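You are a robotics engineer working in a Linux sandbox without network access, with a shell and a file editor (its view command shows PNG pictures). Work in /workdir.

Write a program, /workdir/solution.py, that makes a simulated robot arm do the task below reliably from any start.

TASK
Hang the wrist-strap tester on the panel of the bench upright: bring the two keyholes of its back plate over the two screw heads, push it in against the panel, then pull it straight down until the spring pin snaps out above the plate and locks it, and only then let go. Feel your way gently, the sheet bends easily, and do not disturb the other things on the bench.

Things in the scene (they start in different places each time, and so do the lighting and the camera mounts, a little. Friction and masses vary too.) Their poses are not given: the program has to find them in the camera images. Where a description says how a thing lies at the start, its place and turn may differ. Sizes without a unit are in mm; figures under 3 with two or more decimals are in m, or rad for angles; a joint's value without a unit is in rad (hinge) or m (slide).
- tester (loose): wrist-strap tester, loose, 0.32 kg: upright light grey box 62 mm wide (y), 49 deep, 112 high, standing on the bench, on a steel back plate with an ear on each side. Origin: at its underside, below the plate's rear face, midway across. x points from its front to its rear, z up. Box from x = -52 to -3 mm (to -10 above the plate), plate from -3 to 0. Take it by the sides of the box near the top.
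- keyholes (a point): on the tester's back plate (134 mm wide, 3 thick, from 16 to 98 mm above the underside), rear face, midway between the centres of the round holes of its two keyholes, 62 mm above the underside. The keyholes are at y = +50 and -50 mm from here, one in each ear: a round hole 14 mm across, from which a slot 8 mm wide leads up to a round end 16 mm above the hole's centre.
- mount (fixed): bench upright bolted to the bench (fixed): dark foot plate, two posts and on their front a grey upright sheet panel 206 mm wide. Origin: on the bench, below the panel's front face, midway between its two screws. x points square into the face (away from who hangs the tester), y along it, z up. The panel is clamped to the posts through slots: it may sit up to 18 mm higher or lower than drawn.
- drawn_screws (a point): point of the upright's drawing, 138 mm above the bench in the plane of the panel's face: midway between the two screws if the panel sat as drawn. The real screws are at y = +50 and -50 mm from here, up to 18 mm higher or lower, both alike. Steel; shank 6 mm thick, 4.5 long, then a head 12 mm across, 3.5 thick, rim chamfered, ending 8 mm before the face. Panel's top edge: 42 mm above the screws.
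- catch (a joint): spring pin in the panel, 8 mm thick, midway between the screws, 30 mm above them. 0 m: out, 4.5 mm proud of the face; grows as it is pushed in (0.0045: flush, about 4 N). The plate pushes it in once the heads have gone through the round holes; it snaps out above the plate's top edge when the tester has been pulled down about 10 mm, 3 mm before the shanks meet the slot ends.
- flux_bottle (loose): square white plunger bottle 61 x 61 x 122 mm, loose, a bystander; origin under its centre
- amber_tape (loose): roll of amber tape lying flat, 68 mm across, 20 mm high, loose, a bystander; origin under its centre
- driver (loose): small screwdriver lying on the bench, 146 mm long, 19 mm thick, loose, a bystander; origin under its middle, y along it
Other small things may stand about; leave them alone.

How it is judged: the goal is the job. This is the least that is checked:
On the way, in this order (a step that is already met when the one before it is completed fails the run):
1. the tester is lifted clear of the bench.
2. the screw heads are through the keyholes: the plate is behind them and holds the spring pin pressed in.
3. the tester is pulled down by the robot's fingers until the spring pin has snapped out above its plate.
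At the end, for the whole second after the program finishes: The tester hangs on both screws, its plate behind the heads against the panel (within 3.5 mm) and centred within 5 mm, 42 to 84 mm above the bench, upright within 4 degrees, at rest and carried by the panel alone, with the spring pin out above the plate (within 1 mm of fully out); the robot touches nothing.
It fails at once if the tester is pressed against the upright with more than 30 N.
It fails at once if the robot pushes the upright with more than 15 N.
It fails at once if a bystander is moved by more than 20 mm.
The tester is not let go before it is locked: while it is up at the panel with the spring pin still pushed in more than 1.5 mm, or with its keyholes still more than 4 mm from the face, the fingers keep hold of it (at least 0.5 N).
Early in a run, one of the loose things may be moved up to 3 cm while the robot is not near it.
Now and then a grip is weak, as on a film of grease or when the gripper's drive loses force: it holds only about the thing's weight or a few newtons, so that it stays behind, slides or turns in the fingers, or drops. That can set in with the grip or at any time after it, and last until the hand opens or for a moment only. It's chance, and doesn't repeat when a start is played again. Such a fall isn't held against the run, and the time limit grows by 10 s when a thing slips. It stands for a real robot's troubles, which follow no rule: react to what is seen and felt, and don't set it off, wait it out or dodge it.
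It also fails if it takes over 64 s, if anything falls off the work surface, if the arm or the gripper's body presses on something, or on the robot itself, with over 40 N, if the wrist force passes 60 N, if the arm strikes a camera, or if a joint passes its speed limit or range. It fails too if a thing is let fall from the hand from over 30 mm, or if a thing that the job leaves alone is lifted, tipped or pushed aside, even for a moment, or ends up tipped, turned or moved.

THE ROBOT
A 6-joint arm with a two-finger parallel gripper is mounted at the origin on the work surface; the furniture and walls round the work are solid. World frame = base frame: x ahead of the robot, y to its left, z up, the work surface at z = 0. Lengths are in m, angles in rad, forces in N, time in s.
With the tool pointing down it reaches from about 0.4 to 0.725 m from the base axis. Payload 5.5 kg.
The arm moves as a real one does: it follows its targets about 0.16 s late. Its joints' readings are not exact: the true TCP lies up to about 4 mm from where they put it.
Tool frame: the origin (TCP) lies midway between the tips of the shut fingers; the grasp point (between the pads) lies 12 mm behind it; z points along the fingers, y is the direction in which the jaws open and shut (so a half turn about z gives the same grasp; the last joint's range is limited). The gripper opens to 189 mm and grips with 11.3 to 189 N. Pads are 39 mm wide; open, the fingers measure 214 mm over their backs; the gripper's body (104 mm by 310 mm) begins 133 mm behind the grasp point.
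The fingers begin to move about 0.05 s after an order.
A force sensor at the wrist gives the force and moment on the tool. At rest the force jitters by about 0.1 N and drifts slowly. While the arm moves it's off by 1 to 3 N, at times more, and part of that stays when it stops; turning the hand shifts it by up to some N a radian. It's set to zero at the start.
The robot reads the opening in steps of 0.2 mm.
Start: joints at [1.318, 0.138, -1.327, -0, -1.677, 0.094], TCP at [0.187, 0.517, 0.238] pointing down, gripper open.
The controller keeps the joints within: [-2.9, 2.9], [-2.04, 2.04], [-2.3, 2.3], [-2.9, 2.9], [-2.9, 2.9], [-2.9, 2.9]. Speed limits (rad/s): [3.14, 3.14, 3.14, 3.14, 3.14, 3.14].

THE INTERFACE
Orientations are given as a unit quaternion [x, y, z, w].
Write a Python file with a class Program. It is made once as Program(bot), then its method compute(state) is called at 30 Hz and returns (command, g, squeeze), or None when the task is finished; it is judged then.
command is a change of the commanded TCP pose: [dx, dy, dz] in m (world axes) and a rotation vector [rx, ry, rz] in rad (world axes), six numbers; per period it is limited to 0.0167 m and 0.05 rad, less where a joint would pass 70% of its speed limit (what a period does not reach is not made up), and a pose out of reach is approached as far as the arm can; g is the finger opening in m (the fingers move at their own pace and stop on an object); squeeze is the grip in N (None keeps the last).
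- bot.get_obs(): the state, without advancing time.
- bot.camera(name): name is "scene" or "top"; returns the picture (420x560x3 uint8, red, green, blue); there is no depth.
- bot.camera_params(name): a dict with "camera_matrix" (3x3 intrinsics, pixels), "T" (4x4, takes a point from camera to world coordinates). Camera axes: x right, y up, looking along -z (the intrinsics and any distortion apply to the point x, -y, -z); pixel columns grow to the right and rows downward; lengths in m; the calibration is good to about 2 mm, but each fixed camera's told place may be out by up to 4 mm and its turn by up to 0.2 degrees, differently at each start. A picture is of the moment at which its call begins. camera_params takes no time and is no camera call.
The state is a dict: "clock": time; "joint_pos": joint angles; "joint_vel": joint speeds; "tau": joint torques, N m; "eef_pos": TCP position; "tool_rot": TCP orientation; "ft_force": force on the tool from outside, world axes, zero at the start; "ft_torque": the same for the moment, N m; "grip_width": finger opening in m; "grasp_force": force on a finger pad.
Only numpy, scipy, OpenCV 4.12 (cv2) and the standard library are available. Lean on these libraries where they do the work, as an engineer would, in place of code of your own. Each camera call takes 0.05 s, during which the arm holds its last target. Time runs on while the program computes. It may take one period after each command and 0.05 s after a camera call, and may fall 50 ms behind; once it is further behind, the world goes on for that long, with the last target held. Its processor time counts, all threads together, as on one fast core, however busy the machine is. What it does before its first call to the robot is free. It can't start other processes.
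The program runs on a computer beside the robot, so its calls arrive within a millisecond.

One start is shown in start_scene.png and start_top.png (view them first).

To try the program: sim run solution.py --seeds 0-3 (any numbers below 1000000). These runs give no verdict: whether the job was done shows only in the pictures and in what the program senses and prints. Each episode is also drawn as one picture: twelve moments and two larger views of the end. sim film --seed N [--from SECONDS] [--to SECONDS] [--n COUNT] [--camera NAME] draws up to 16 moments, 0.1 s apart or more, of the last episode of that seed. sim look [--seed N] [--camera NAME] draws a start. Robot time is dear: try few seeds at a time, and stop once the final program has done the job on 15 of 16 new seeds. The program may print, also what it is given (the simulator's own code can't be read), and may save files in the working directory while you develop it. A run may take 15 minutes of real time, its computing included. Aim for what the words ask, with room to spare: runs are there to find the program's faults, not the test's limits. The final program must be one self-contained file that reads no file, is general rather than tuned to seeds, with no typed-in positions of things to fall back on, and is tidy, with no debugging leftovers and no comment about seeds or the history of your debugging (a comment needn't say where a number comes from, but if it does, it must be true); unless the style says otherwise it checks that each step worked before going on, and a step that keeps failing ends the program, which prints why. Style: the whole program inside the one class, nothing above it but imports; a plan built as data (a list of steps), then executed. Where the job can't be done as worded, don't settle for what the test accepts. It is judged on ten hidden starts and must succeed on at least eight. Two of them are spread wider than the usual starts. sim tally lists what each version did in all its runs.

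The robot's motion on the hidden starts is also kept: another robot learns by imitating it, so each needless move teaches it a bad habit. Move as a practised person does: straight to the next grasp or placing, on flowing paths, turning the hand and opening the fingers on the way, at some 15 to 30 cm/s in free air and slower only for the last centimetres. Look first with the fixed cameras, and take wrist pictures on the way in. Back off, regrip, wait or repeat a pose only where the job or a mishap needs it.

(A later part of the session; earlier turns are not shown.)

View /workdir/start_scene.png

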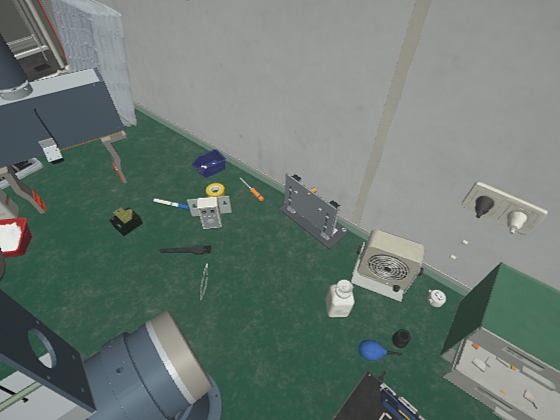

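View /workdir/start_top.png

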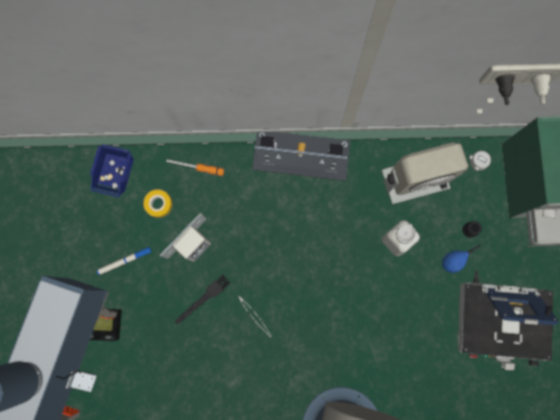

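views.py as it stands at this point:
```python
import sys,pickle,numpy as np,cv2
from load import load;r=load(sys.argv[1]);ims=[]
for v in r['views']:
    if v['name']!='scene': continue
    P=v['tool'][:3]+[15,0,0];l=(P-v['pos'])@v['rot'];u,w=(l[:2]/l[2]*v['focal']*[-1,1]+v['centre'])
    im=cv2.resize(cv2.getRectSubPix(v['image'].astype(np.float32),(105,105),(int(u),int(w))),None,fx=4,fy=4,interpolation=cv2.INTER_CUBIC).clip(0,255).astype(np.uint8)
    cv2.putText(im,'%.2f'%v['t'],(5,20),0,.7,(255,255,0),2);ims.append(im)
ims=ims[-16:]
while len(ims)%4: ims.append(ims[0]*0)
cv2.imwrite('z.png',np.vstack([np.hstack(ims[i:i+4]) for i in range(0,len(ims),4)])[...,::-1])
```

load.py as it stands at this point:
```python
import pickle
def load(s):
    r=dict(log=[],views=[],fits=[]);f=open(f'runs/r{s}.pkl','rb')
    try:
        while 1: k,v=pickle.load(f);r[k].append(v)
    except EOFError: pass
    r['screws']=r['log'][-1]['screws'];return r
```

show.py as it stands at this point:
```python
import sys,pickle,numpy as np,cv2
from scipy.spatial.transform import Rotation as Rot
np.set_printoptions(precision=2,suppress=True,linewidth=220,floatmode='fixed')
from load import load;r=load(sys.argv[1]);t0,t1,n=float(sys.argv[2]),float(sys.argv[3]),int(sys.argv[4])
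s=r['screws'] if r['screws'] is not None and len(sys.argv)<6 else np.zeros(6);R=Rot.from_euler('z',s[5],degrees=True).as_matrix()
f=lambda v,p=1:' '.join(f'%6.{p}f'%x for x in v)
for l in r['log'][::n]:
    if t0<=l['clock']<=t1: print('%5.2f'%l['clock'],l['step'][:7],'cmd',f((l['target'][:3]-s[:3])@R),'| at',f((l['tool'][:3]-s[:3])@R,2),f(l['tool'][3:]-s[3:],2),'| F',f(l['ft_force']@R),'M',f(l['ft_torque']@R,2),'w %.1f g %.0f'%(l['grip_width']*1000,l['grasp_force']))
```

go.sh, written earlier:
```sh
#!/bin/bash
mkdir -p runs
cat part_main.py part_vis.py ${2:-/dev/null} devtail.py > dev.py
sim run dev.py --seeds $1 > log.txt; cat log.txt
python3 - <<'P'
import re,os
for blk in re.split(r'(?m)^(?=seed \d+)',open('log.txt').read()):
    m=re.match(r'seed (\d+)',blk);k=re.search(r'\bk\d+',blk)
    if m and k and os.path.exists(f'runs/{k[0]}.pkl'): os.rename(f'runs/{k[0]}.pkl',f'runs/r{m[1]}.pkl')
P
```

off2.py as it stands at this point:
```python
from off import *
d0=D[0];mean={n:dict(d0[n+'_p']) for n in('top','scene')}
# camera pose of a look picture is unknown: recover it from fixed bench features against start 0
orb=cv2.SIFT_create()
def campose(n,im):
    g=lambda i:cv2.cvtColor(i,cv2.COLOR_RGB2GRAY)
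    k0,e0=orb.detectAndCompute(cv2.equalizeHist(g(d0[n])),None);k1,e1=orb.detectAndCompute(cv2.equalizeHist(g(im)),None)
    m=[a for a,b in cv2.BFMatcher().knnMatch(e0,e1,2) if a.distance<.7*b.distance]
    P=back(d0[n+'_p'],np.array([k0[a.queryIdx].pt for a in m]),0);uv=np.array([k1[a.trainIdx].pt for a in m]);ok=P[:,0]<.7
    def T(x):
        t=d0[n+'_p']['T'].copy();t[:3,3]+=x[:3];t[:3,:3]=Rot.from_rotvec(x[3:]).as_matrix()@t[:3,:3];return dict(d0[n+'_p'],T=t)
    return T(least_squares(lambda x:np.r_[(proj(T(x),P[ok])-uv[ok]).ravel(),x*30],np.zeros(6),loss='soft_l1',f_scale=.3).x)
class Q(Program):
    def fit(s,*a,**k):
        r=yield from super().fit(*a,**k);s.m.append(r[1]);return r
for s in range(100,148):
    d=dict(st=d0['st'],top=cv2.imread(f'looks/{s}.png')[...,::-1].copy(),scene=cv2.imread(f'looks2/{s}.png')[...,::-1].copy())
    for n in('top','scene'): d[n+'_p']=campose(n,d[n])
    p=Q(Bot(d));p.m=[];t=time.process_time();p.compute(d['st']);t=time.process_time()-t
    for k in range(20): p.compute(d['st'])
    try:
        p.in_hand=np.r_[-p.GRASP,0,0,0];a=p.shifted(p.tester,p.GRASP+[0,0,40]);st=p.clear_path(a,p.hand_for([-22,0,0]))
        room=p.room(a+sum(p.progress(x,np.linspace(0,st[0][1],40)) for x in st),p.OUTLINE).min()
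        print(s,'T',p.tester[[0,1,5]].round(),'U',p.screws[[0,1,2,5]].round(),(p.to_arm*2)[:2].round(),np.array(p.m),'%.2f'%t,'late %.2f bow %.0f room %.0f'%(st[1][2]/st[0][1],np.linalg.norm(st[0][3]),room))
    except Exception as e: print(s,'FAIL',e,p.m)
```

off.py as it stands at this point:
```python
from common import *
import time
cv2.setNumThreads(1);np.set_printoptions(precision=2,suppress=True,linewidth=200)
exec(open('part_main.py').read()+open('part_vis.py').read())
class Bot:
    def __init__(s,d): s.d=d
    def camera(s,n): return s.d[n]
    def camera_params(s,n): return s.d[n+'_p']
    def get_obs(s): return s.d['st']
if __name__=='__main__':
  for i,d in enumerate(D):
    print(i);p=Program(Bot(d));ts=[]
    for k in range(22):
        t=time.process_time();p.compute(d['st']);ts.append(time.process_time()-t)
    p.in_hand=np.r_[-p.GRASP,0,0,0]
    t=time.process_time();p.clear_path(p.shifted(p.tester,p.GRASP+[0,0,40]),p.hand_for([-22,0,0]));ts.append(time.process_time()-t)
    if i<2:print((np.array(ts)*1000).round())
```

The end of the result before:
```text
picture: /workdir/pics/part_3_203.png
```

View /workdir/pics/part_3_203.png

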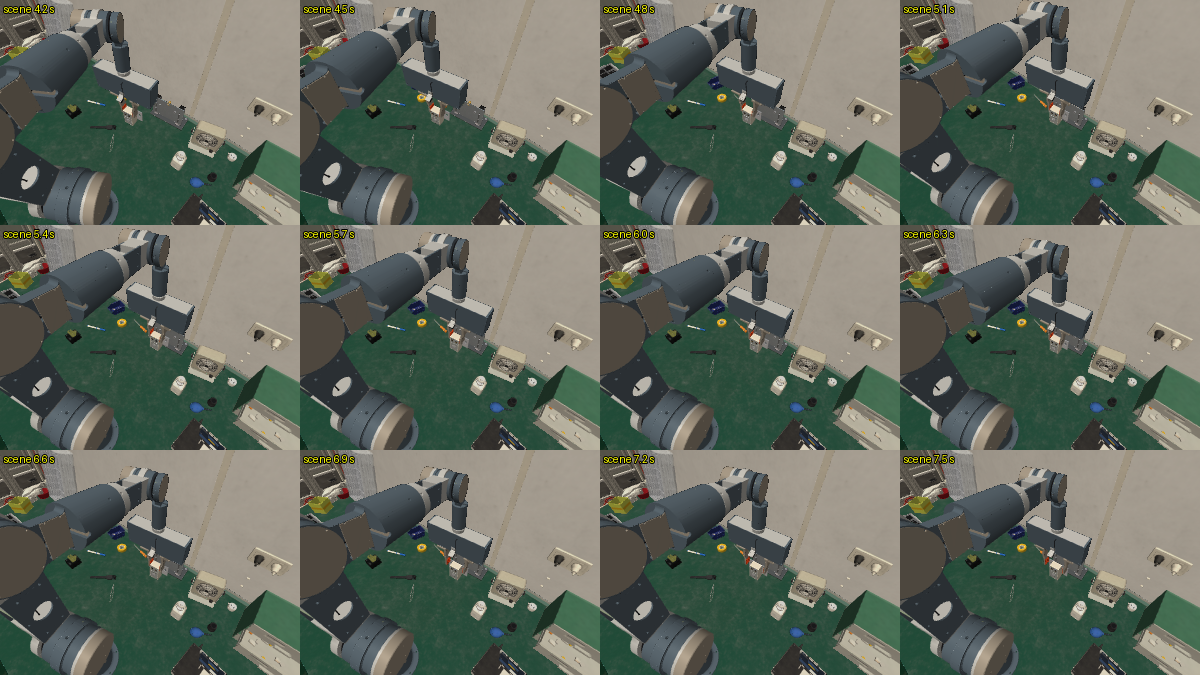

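```bash
cd /workdir; sed -i 's/cat part_main.py part_vis.py/cat solution.py/' go.sh; cat > d2.py <<'E'

_B0 = Program
class Program(_B0):
    def fit_tester(s,view,start,sigma,*a,**k):
        r=_B0.fit_tester(s,view,start,sigma,*a,**k); print('   fit %.2f'%s.clock,s.step,sigma,(r[0]-start),round(float(r[1]),2)); return r
    def put_down(s):
        yield from _B0.put_down(s)
        yield from s.reach(); yield from s.grip(); yield from s.settle(.2)
        return 'dev stop'
E
./go.sh 203,205 d2.py; python3 views.py 205
```

View /workdir/z.png

```text
seed 203: ran (13.74 s, 0.11 s of it while the program computed)
  peaks (forces smoothed over 0.04 s; joint_speed as a share of its limit): {'wrist_N': 14.4, 'joint_speed': 0.21}
  printed:
    k2984094
       fit 0.00 survey [20, 20, 0, 0, 0, 20] [1.39 2.21 0.   0.   0.   0.23] 0.99
       fit 0.00 survey [20, 20, 0, 0, 0, 20] [ 0.31  0.43  0.    0.    0.   -0.05] 0.99
       fit 0.00 survey [20, 20, 0, 0, 0, 20] [ 3.62 -4.77  0.    0.    0.   -1.08] 0.84
       fit 0.00 survey [20, 20, 0, 0, 0, 20] [ 1.81 -3.81  0.    0.    0.    0.91] 0.99
       fit 0.00 survey [20, 20, 0, 0, 0, 20] [0.48 0.1  0.   0.   0.   0.11] 0.99
       fit 1.74 reach [20, 20, 0, 0, 0, 20] [ 1.39 -1.88  0.    0.    0.   -1.73] 0.48
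       fit 1.74 reach [20, 20, 0, 0, 0, 20] [-0.2  -1.23  0.    0.    0.   -0.  ] 0.99
       fit 1.74 reach [20, 20, 0, 0, 0, 20] [0.02 0.05 0.   0.   0.   0.05] 0.99
       fit 2.12 reach [20, 20, 0, 0, 0, 20] [ 0.04 -0.11  0.    0.    0.   -0.03] 0.99
       fit 2.41 reach [20, 20, 0, 0, 0, 20] [ 0.02 -0.23  0.    0.    0.   -0.26] 0.99
       fit 3.02 reach [20, 20, 0, 0, 0, 20] [-0.08 -0.36  0.    0.    0.   -0.35] 0.99
       fit 4.74 carry [8, 8, 0, 0.2, 3, 0.5] [-1.16  5.47  0.   -0.05 -0.33  0.49] 0.95
       fit 4.74 carry [8, 8, 0, 0, 0, 0.4] [-0.19 -0.01 -0.    0.    0.    0.54] 0.95
       fit 5.36 carry [8, 8, 0, 0.2, 3, 0.5] [ 1.78 -0.32  0.   -0.01 -0.56 -0.29] 0.91
       fit 5.36 carry [8, 8, 0, 0, 0, 0.4] [-0.4  -0.61 -0.    0.    0.    0.02] 0.91
       fit 11.14 pull down [0, 8, 8, 0, 4, 0] [-0.02  0.18  0.1   0.   -0.52  0.  ] 0.9
       fit 11.14 pull down [0, 8, 8, 0, 0, 0] [ 0.   -0.05 -0.48  0.    0.    0.  ] 0.9
       fit 12.36 let go [5, 5, 0, 0, 3, 0] [-0.86  0.24  0.    0.   -1.64  0.  ] 0.99
    The tester hangs locked after 12.4 s.
seed 205: ran (10.38 s, 0.2 s of it while the program computed)
  peaks (forces smoothed over 0.04 s; joint_speed as a share of its limit): {'wrist_N': 27.67, 'joint_speed': 0.26}
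  printed:
    k3066383
       fit 0.00 survey [20, 20, 0, 0, 0, 20] [ 2.42  1.06  0.    0.    0.   -0.43] 0.98
       fit 0.00 survey [20, 20, 0, 0, 0, 20] [ 0.94  0.    0.    0.    0.   -0.05] 0.98
       fit 0.00 survey [20, 20, 0, 0, 0, 20] [ 0.97  0.76  0.    0.    0.   -0.08] 0.96
       fit 1.99 reach [20, 20, 0, 0, 0, 20] [ 0.19  3.56  0.    0.    0.   -0.29] 0.68
       fit 1.99 reach [20, 20, 0, 0, 0, 20] [ 0.33  4.26  0.    0.    0.   -0.36] 0.71
       fit 1.99 reach [20, 20, 0, 0, 0, 20] [-0.06  6.16  0.    0.    0.    0.92] 0.8
       fit 1.99 reach [20, 20, 0, 0, 0, 20] [ 1.02  0.05  0.    0.    0.   -0.15] 0.96
       fit 1.99 reach [20, 20, 0, 0, 0, 20] [ 0.28 -0.05  0.    0.    0.   -0.02] 0.96
       fit 2.45 reach [20, 20, 0, 0, 0, 20] [ 0.24 -0.21  0.    0.    0.   -0.32] 0.97
       fit 2.73 reach [20, 20, 0, 0, 0, 20] [ 0.05 -0.36  0.    0.    0.   -0.32] 0.96
       fit 3.35 reach [20, 20, 0, 0, 0, 20] [ 0.08 -0.13  0.    0.    0.   -0.58] 0.96
       fit 4.87 carry [8, 8, 0, 0.2, 3, 0.5] [ 0.74  2.75  0.   -0.12 -0.04 -0.26] 0.94
       fit 4.87 carry [8, 8, 0, 0, 0, 0.4] [ 0.   -0.07 -0.    0.    0.   -0.28] 0.95
       fit 5.48 carry [8, 8, 0, 0.2, 3, 0.5] [ 1.25  0.27  0.   -0.18 -0.34  0.48] 0.67
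    5.5 s, step 'carry': grip failed; going back to 'reach'.
       fit 7.80 carry [20, 20, 0, 0, 0, 20] [1.46 0.72 0.   0.   0.   1.13] 0.97
       fit 7.80 carry [20, 20, 0, 0, 0, 20] [ 0.14 -0.06  0.    0.    0.   -0.08] 0.97
    Giving up at 9.1 s in step 'carry': dev stop.
seed 203 drawn, picture: /workdir/pics/film_56_203.png
seed 205 drawn, picture: /workdir/pics/film_56_205.png
2 run
```

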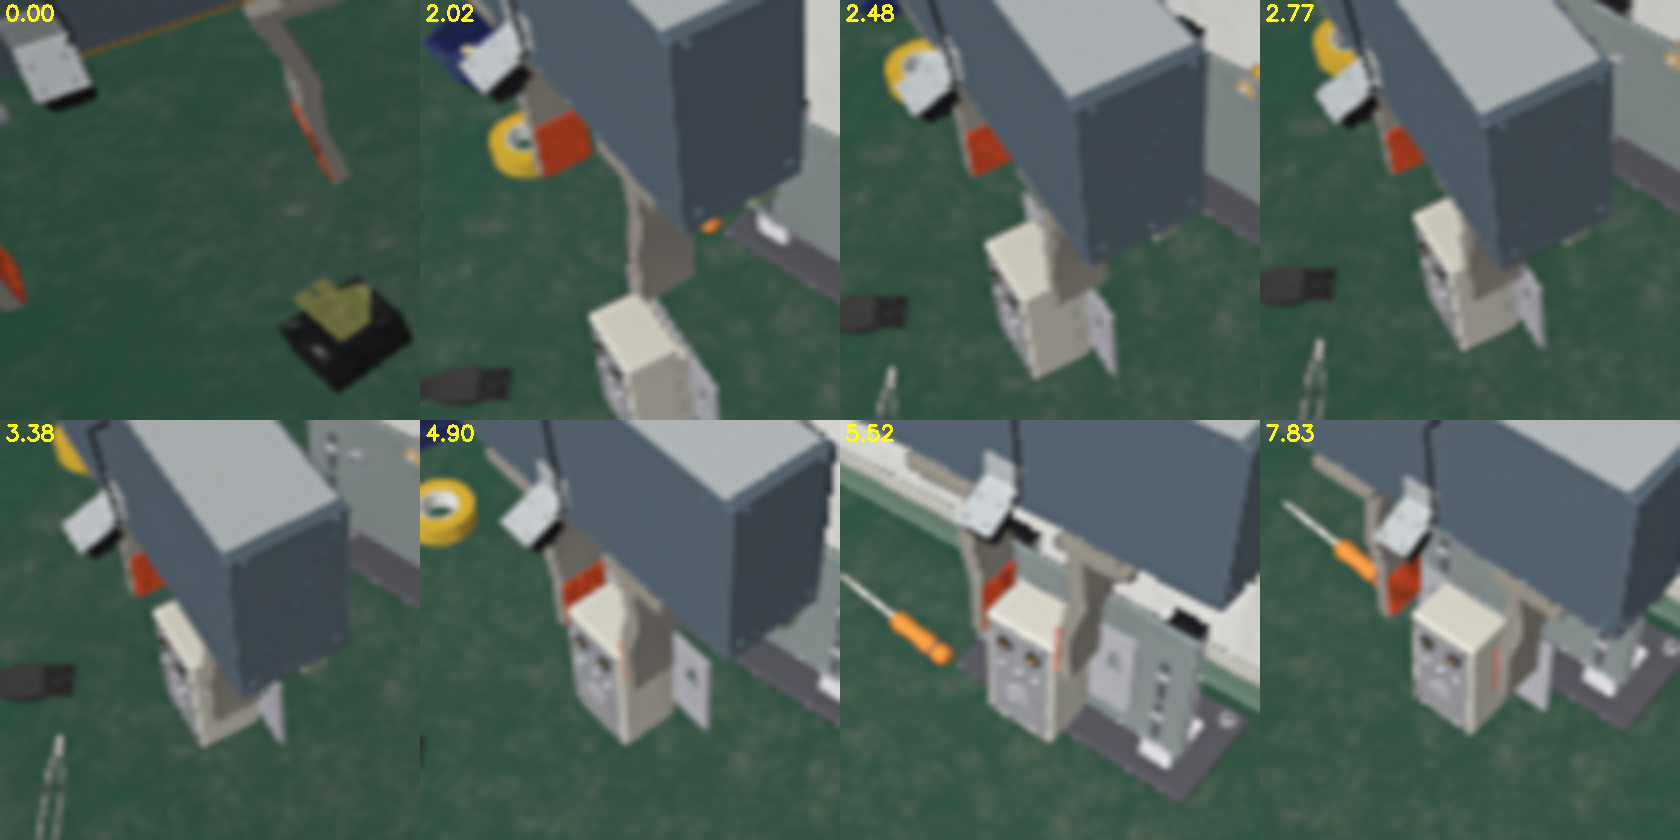

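```bash
cd /workdir; python3 - <<'E'
from load import load
import numpy as np
for s in (205,12,15):
  for l in load(s)['log']:
    if np.linalg.norm(l['ft_force'])>15: print(s,'%.2f'%l['clock'],l['step'],l['ft_force'].round(),l['tool'][2].round(1),l['grip_width'])
E
python3 show.py 205 5.4 9.2 3 | cut -c1-150
(for s in $(seq 300 419); do f=$(sim look --seed $s --camera top | sed 's/picture: //'); mv $f looks/$s.png; f=$(sim look --seed $s --camera scene | sed 's/picture: //'); mv $f looks2/$s.png; done)
python3 - <<'E'
import cv2,numpy as np
I=[cv2.resize(cv2.imread(f'looks2/{s}.png')[130:330,160:440],(168,120),interpolation=cv2.INTER_AREA) for s in range(300,420)]
cv2.imwrite('z.png',np.vstack([np.hstack(I[i:i+10]) for i in range(0,120,10)]))
E
```

View /workdir/z.png

```text
205 7.63 carry [-3. -3. 32.] 85.4 0.06171
12 7.63 carry [-7.  1. 33.] 85.4 0.06171
12 20.58 pull down [-16.  -1.  -3.] 177.3 0.06171
15 5.34 carry [  8. -15.   3.] 143.8 0.06171
15 10.44 carry [-1. -1. 16.] 87.5 0.06171
15 10.47 carry [-1. -1. 15.] 87.5 0.06171
15 10.51 carry [-1. -1. 15.] 87.5 0.06171
15 10.54 carry [-1. -1. 15.] 87.5 0.06171
15 10.57 carry [-0. -1. 16.] 87.5 0.06171
15 16.23 line up [-2.  0. 22.] 86.1 0.06171
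 5.45 carry cmd  -55.4   -3.5   23.5 | at -57.23  -1.11  24.71   0.02  -0.22   0.00 | F    0.6   -0.7   -2.4 M  -0.06  -0.07   0.01 w 61.7 g 70
 5.60 carry cmd  -56.9   -2.9   21.1 | at -55.71  -2.64  24.54  -0.02  -0.13   0.27 | F   -0.3   -0.5   -2.7 M  -0.01   0.04   0.02 w 61.7 g 70
 5.70 carry cmd  -60.0   -1.7   15.9 | at -55.67  -2.85  24.37  -0.02  -0.11   0.27 | F   -0.7   -0.9   -3.5 M  -0.04   0.11   0.02 w 61.7 g 70
 5.80 carry cmd  -64.3   -0.0    8.8 | at -55.88  -2.93  22.29  -0.02  -0.13  -0.09 | F    0.8   -0.2   -2.0 M   0.06  -0.12   0.02 w 61.7 g 70
 5.90 carry cmd  -68.7    1.7    1.5 | at -59.14  -2.44  15.64  -0.03  -0.08  -0.70 | F    0.5   -0.9   -2.3 M  -0.04  -0.00   0.02 w 61.7 g 70
 6.00 carry cmd  -72.3    3.1   -4.5 | at -63.91  -0.84   8.16  -0.04  -0.04  -1.30 | F   -0.6   -0.8   -3.0 M   0.00   0.06   0.02 w 61.7 g 70
 6.10 carry cmd  -74.3    3.9   -7.8 | at -68.47   1.03   1.22  -0.05  -0.03  -1.85 | F   -0.7   -0.2   -3.7 M   0.03   0.11   0.02 w 61.7 g 70
 6.20 carry cmd  -74.5    4.0   -9.3 | at -71.88   2.54  -3.97  -0.05  -0.03  -2.26 | F   -1.0   -0.3   -3.7 M   0.04   0.14   0.02 w 61.7 g 70
 6.30 carry cmd  -74.5    4.0  -12.5 | at -73.58   3.37  -6.83  -0.04  -0.04  -2.46 | F   -0.8   -0.2   -3.2 M   0.03   0.11   0.01 w 61.7 g 70
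 6.40 carry cmd  -74.5    4.0  -15.7 | at -74.02   3.73  -9.51  -0.03  -0.06  -2.53 | F   -0.5   -0.7   -3.1 M   0.03   0.07   0.02 w 61.7 g 70
 6.50 carry cmd  -74.5    4.0  -18.9 | at -74.08   3.87 -12.25  -0.02  -0.10  -2.56 | F   -0.6   -0.4   -3.2 M   0.01   0.07   0.02 w 61.7 g 70
 6.60 carry cmd  -74.5    4.0  -22.1 | at -73.97   3.95 -14.88   0.01  -0.16  -2.56 | F   -0.5   -0.4   -2.9 M   0.01   0.07   0.02 w 61.7 g 70
 6.70 carry cmd  -74.5    4.0  -25.3 | at -73.79   4.03 -17.46   0.03  -0.22  -2.57 | F   -0.4   -0.3   -3.1 M   0.01   0.06   0.02 w 61.7 g 70
 6.80 carry cmd  -74.5    4.0  -28.5 | at -73.71   4.07 -20.52   0.04  -0.23  -2.57 | F   -0.5   -0.3   -3.3 M   0.01   0.06   0.02 w 61.7 g 70
 6.90 carry cmd  -74.5    4.0  -31.7 | at -73.92   3.99 -24.28   0.01  -0.18  -2.57 | F   -0.5   -0.4   -3.0 M   0.01   0.07   0.02 w 61.7 g 70
 7.00 carry cmd  -74.5    4.0  -34.9 | at -74.10   3.93 -27.98  -0.01  -0.13  -2.57 | F   -0.5   -0.3   -3.0 M   0.02   0.06   0.02 w 61.7 g 70
 7.10 carry cmd  -74.5    4.0  -38.1 | at -74.20   3.89 -31.50  -0.02  -0.09  -2.57 | F   -0.6   -0.8   -2.9 M   0.02   0.06   0.02 w 61.7 g 70
 7.20 carry cmd  -74.5    4.0  -41.3 | at -74.25   3.87 -34.87  -0.03  -0.08  -2.56 | F   -0.5   -0.5   -3.0 M   0.01   0.06   0.02 w 61.7 g 70
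 7.30 carry cmd  -74.5    4.0  -44.5 | at -74.28   3.86 -38.17  -0.03  -0.07  -2.57 | F   -0.5   -0.1   -3.1 M   0.01   0.05   0.02 w 61.7 g 70
 7.40 carry cmd  -74.5    4.0  -47.7 | at -74.29   3.86 -41.41  -0.03  -0.06  -2.56 | F   -0.8   -0.2   -3.2 M   0.01   0.06   0.02 w 61.7 g 70
 7.50 carry cmd  -74.5    4.0  -50.9 | at -74.30   3.86 -44.63  -0.03  -0.06  -2.56 | F   -0.5   -0.5   -3.1 M   0.01   0.06   0.02 w 61.7 g 70
 7.60 carry cmd  -74.3    3.9  -47.8 | at -74.31   3.85 -47.84  -0.03  -0.06  -2.56 | F   -0.6   -0.0   -2.8 M   0.01   0.06   0.02 w 61.7 g 70
 7.70 carry cmd  -74.3    3.9  -47.8 | at -73.94   4.02 -48.88  -0.01  -0.11  -2.57 | F   -0.6   -0.7   -1.1 M   0.04   0.08   0.03 w 68.3 g 0
 7.80 carry cmd  -74.3    3.9  -47.8 | at -73.98   4.16 -48.89  -0.01  -0.11  -2.57 | F   -0.8   -0.8    0.1 M   0.02   0.05   0.03 w 94.4 g 0
 7.95 carry cmd  -73.8    4.7  -47.8 | at -74.00   4.24 -48.89  -0.01  -0.11  -2.57 | F   -0.3   -0.7    0.3 M  -0.01   0.01   0.02 w 111.2 g 0
 8.05 carry cmd  -73.2    5.8  -47.8 | at -74.06   4.47 -48.89  -0.01  -0.11  -2.54 | F    0.3   -0.5   -0.0 M   0.04  -0.08   0.02 w 111.9 g 0
 8.15 carry cmd  -72.7    6.7  -47.8 | at -75.07   4.63 -49.23  -0.07   0.02  -2.38 | F   -0.4   -0.4    0.7 M   0.00   0.01   0.02 w 112.0 g 0
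 8.25 carry cmd  -72.6    7.0  -48.3 | at -75.70   5.01 -49.96  -0.12   0.16  -2.08 | F   -1.1   -0.5   -0.5 M  -0.01   0.08   0.02 w 112.0 g 0
 8.35 carry cmd  -72.6    7.0  -48.7 | at -74.49   5.87 -49.34  -0.10   0.09  -1.88 | F   -0.5   -0.2    0.2 M   0.03  -0.02   0.03 w 112.0 g 0
 8.45 carry cmd  -72.6    7.0  -48.7 | at -73.72   6.31 -48.97  -0.08   0.05  -1.80 | F   -0.5   -0.4    0.2 M   0.02  -0.00   0.04 w 112.0 g 0
 8.55 carry cmd  -72.6    7.0  -48.7 | at -73.29   6.50 -48.73  -0.07   0.02  -1.77 | F   -0.3   -0.4   -0.1 M  -0.00   0.00   0.01 w 110.8 g 0
 8.65 carry cmd  -72.6    7.0  -48.7 | at -72.99   6.62 -48.52  -0.06  -0.00  -1.76 | F   -0.7   -0.2    0.3 M   0.00   0.00   0.01 w 88.9 g 0
 8.75 carry cmd  -72.6    7.0  -48.7 | at -72.81   6.68 -48.39  -0.05  -0.02  -1.75 | F   -0.5   -0.2    0.1 M   0.00   0.01   0.01 w 72.4 g 0
 8.85 carry cmd  -72.6    7.0  -48.7 | at -72.73   6.76 -48.31  -0.04  -0.02  -1.75 | F    0.0   -3.0    0.6 M  -0.42   0.00  -0.00 w 62.2 g 0
 8.95 carry cmd  -72.6    7.0  -48.7 | at -72.77   6.98 -48.30  -0.02  -0.02  -1.75 | F   -0.5   -1.1    0.1 M  -0.25  -0.00   0.01 w 61.7 g 70
 9.05 carry cmd  -72.6    7.0  -48.7 | at -72.77   6.98 -48.30  -0.02  -0.02  -1.75 | F   -0.5   -1.1   -0.3 M  -0.25   0.00   0.02 w 61.7 g 70
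```

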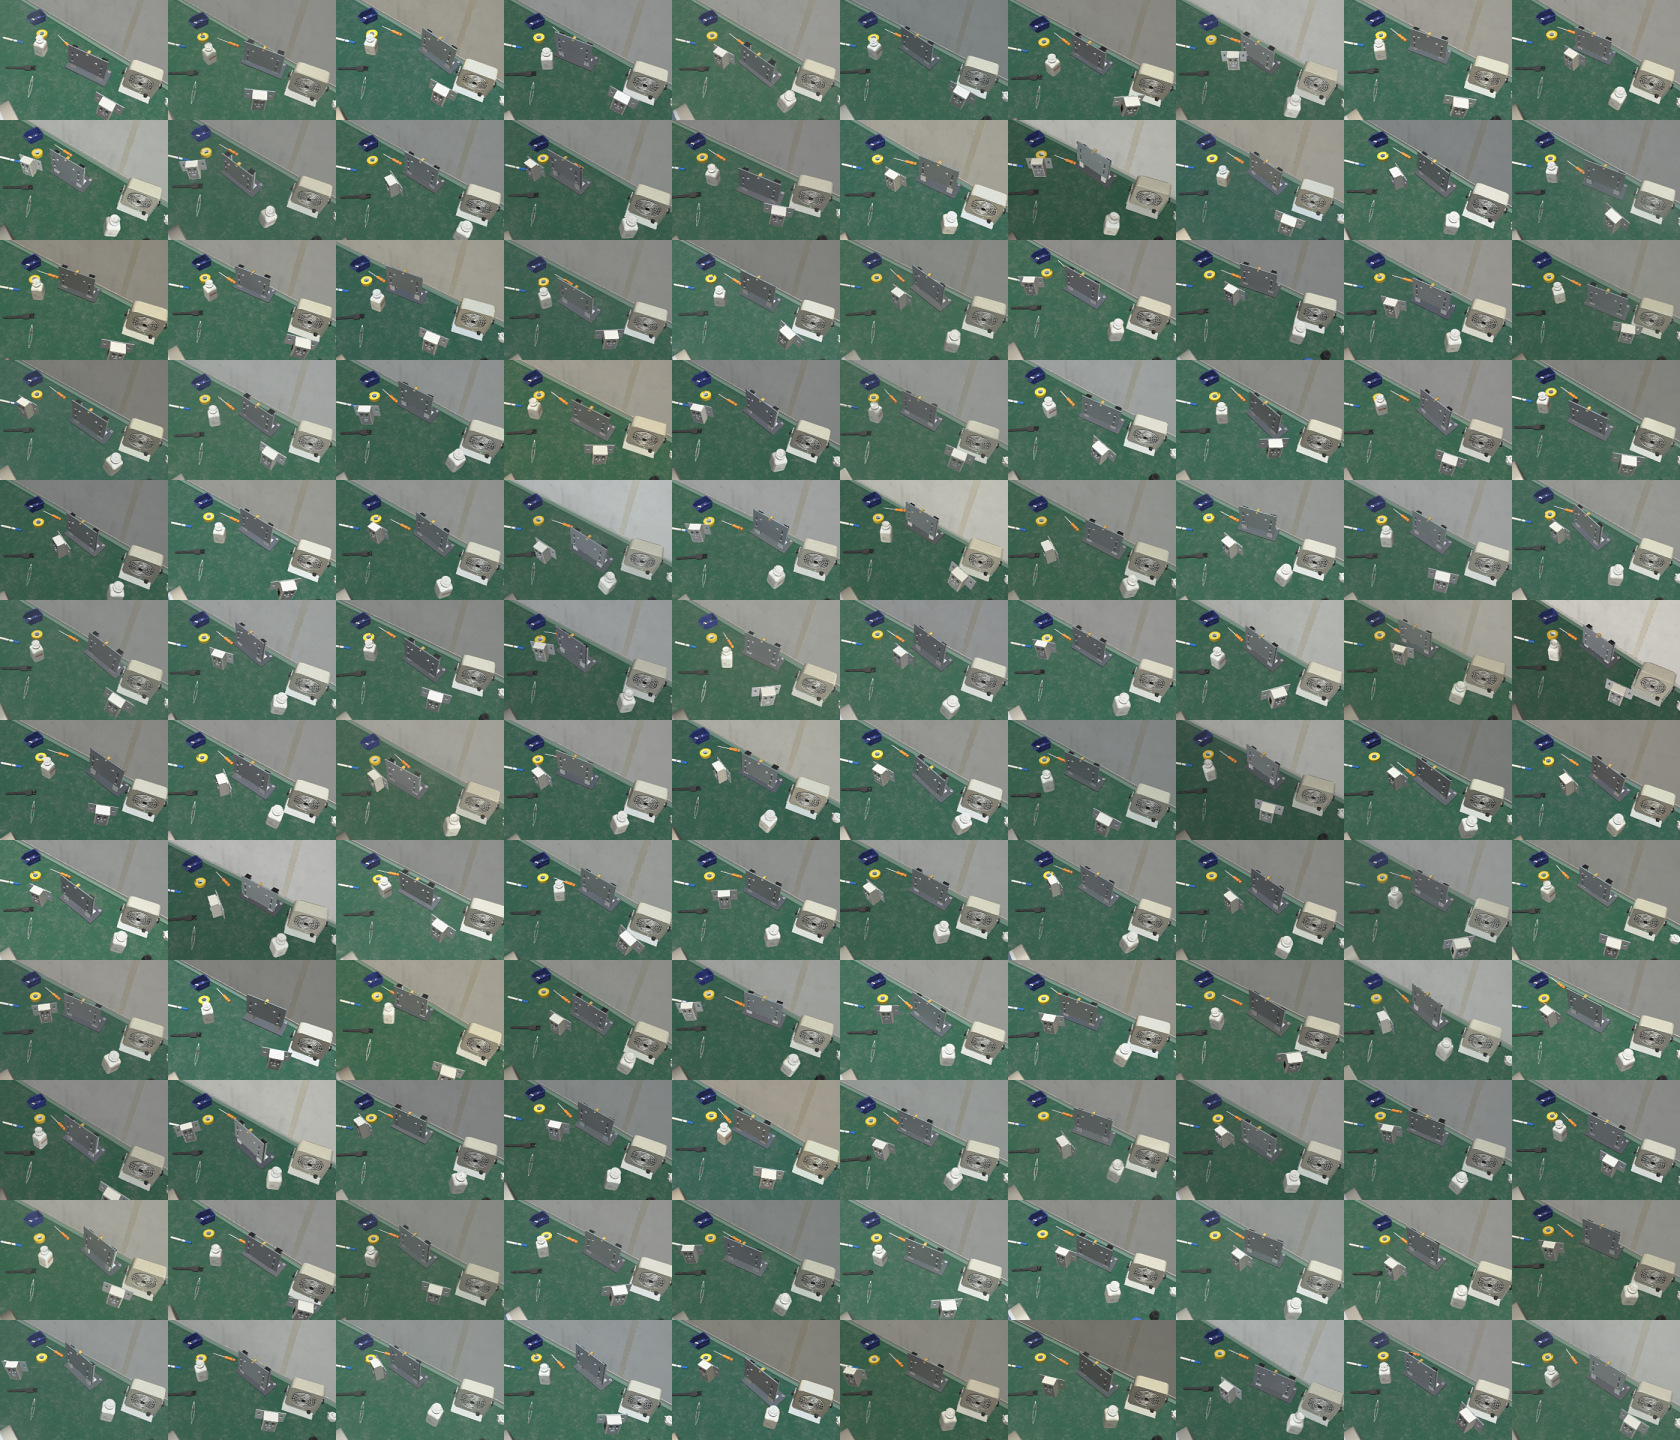

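```bash
cd /workdir; sed -i "s/open('part_main.py').read()+open('part_vis.py').read()/open('solution.py').read()/" off.py; sed -i 's/for s in range(100,148):/import sys,os\nfor s in map(int,sys.argv[1:]):/; s/^    for n in(.top.,.scene.): d\[n+._p.\]=campose(n,d\[n\])/&\n    pickle.dump(d,open(f"looks\/{s}.pkl","wb"))/' off2.py; export OPENBLAS_NUM_THREADS=1; seq 300 419 | xargs -P4 -n30 python3 off2.py > o2.txt; grep -c . o2.txt; grep -v ' T \[' o2.txt; python3 - <<'E'
import re,numpy as np
for l in sorted(open('o2.txt')):
    g=re.findall(r'\[([^\]]*)\]',l)
    if ' T [' not in l or len(g)<4: continue
    T,U,d,m=[np.array(x.split(),float) for x in g[:4]]
    if np.abs(d-[4,0]).max()>2.5 or m[-2]<.55 or m[-3]<.93 or not 118<U[2]<158 or float(l.split()[-1])<10: print(l,end='')
E
```

```text
120
307 T [493. 211.  37.] U [564. 120. 121.  -2.] [ 4. -0.] [0.99 0.99 0.97 0.97 0.53 0.75] 0.22 late 0.00 bow 0 room 22
329 T [ 492. -135.   24.] U [542.  16. 129.   9.] [4. 1.] [0.98 0.98 0.98 0.98 0.84 0.64] 0.25 late 0.15 bow 50 room 8
378 T [ 431. -155.   48.] U [569. 107. 142.   2.] [5. 1.] [0.92 0.93 0.87 0.89 0.89 0.73 0.81] 0.28 late 0.15 bow 0 room 22
403 T [ 462. -106.   44.] U [592.  64. 133.  -1.] [5. 0.] [0.98 0.98 0.97 0.98 0.76 0.82] 0.19 late 0.15 bow 50 room 9
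```

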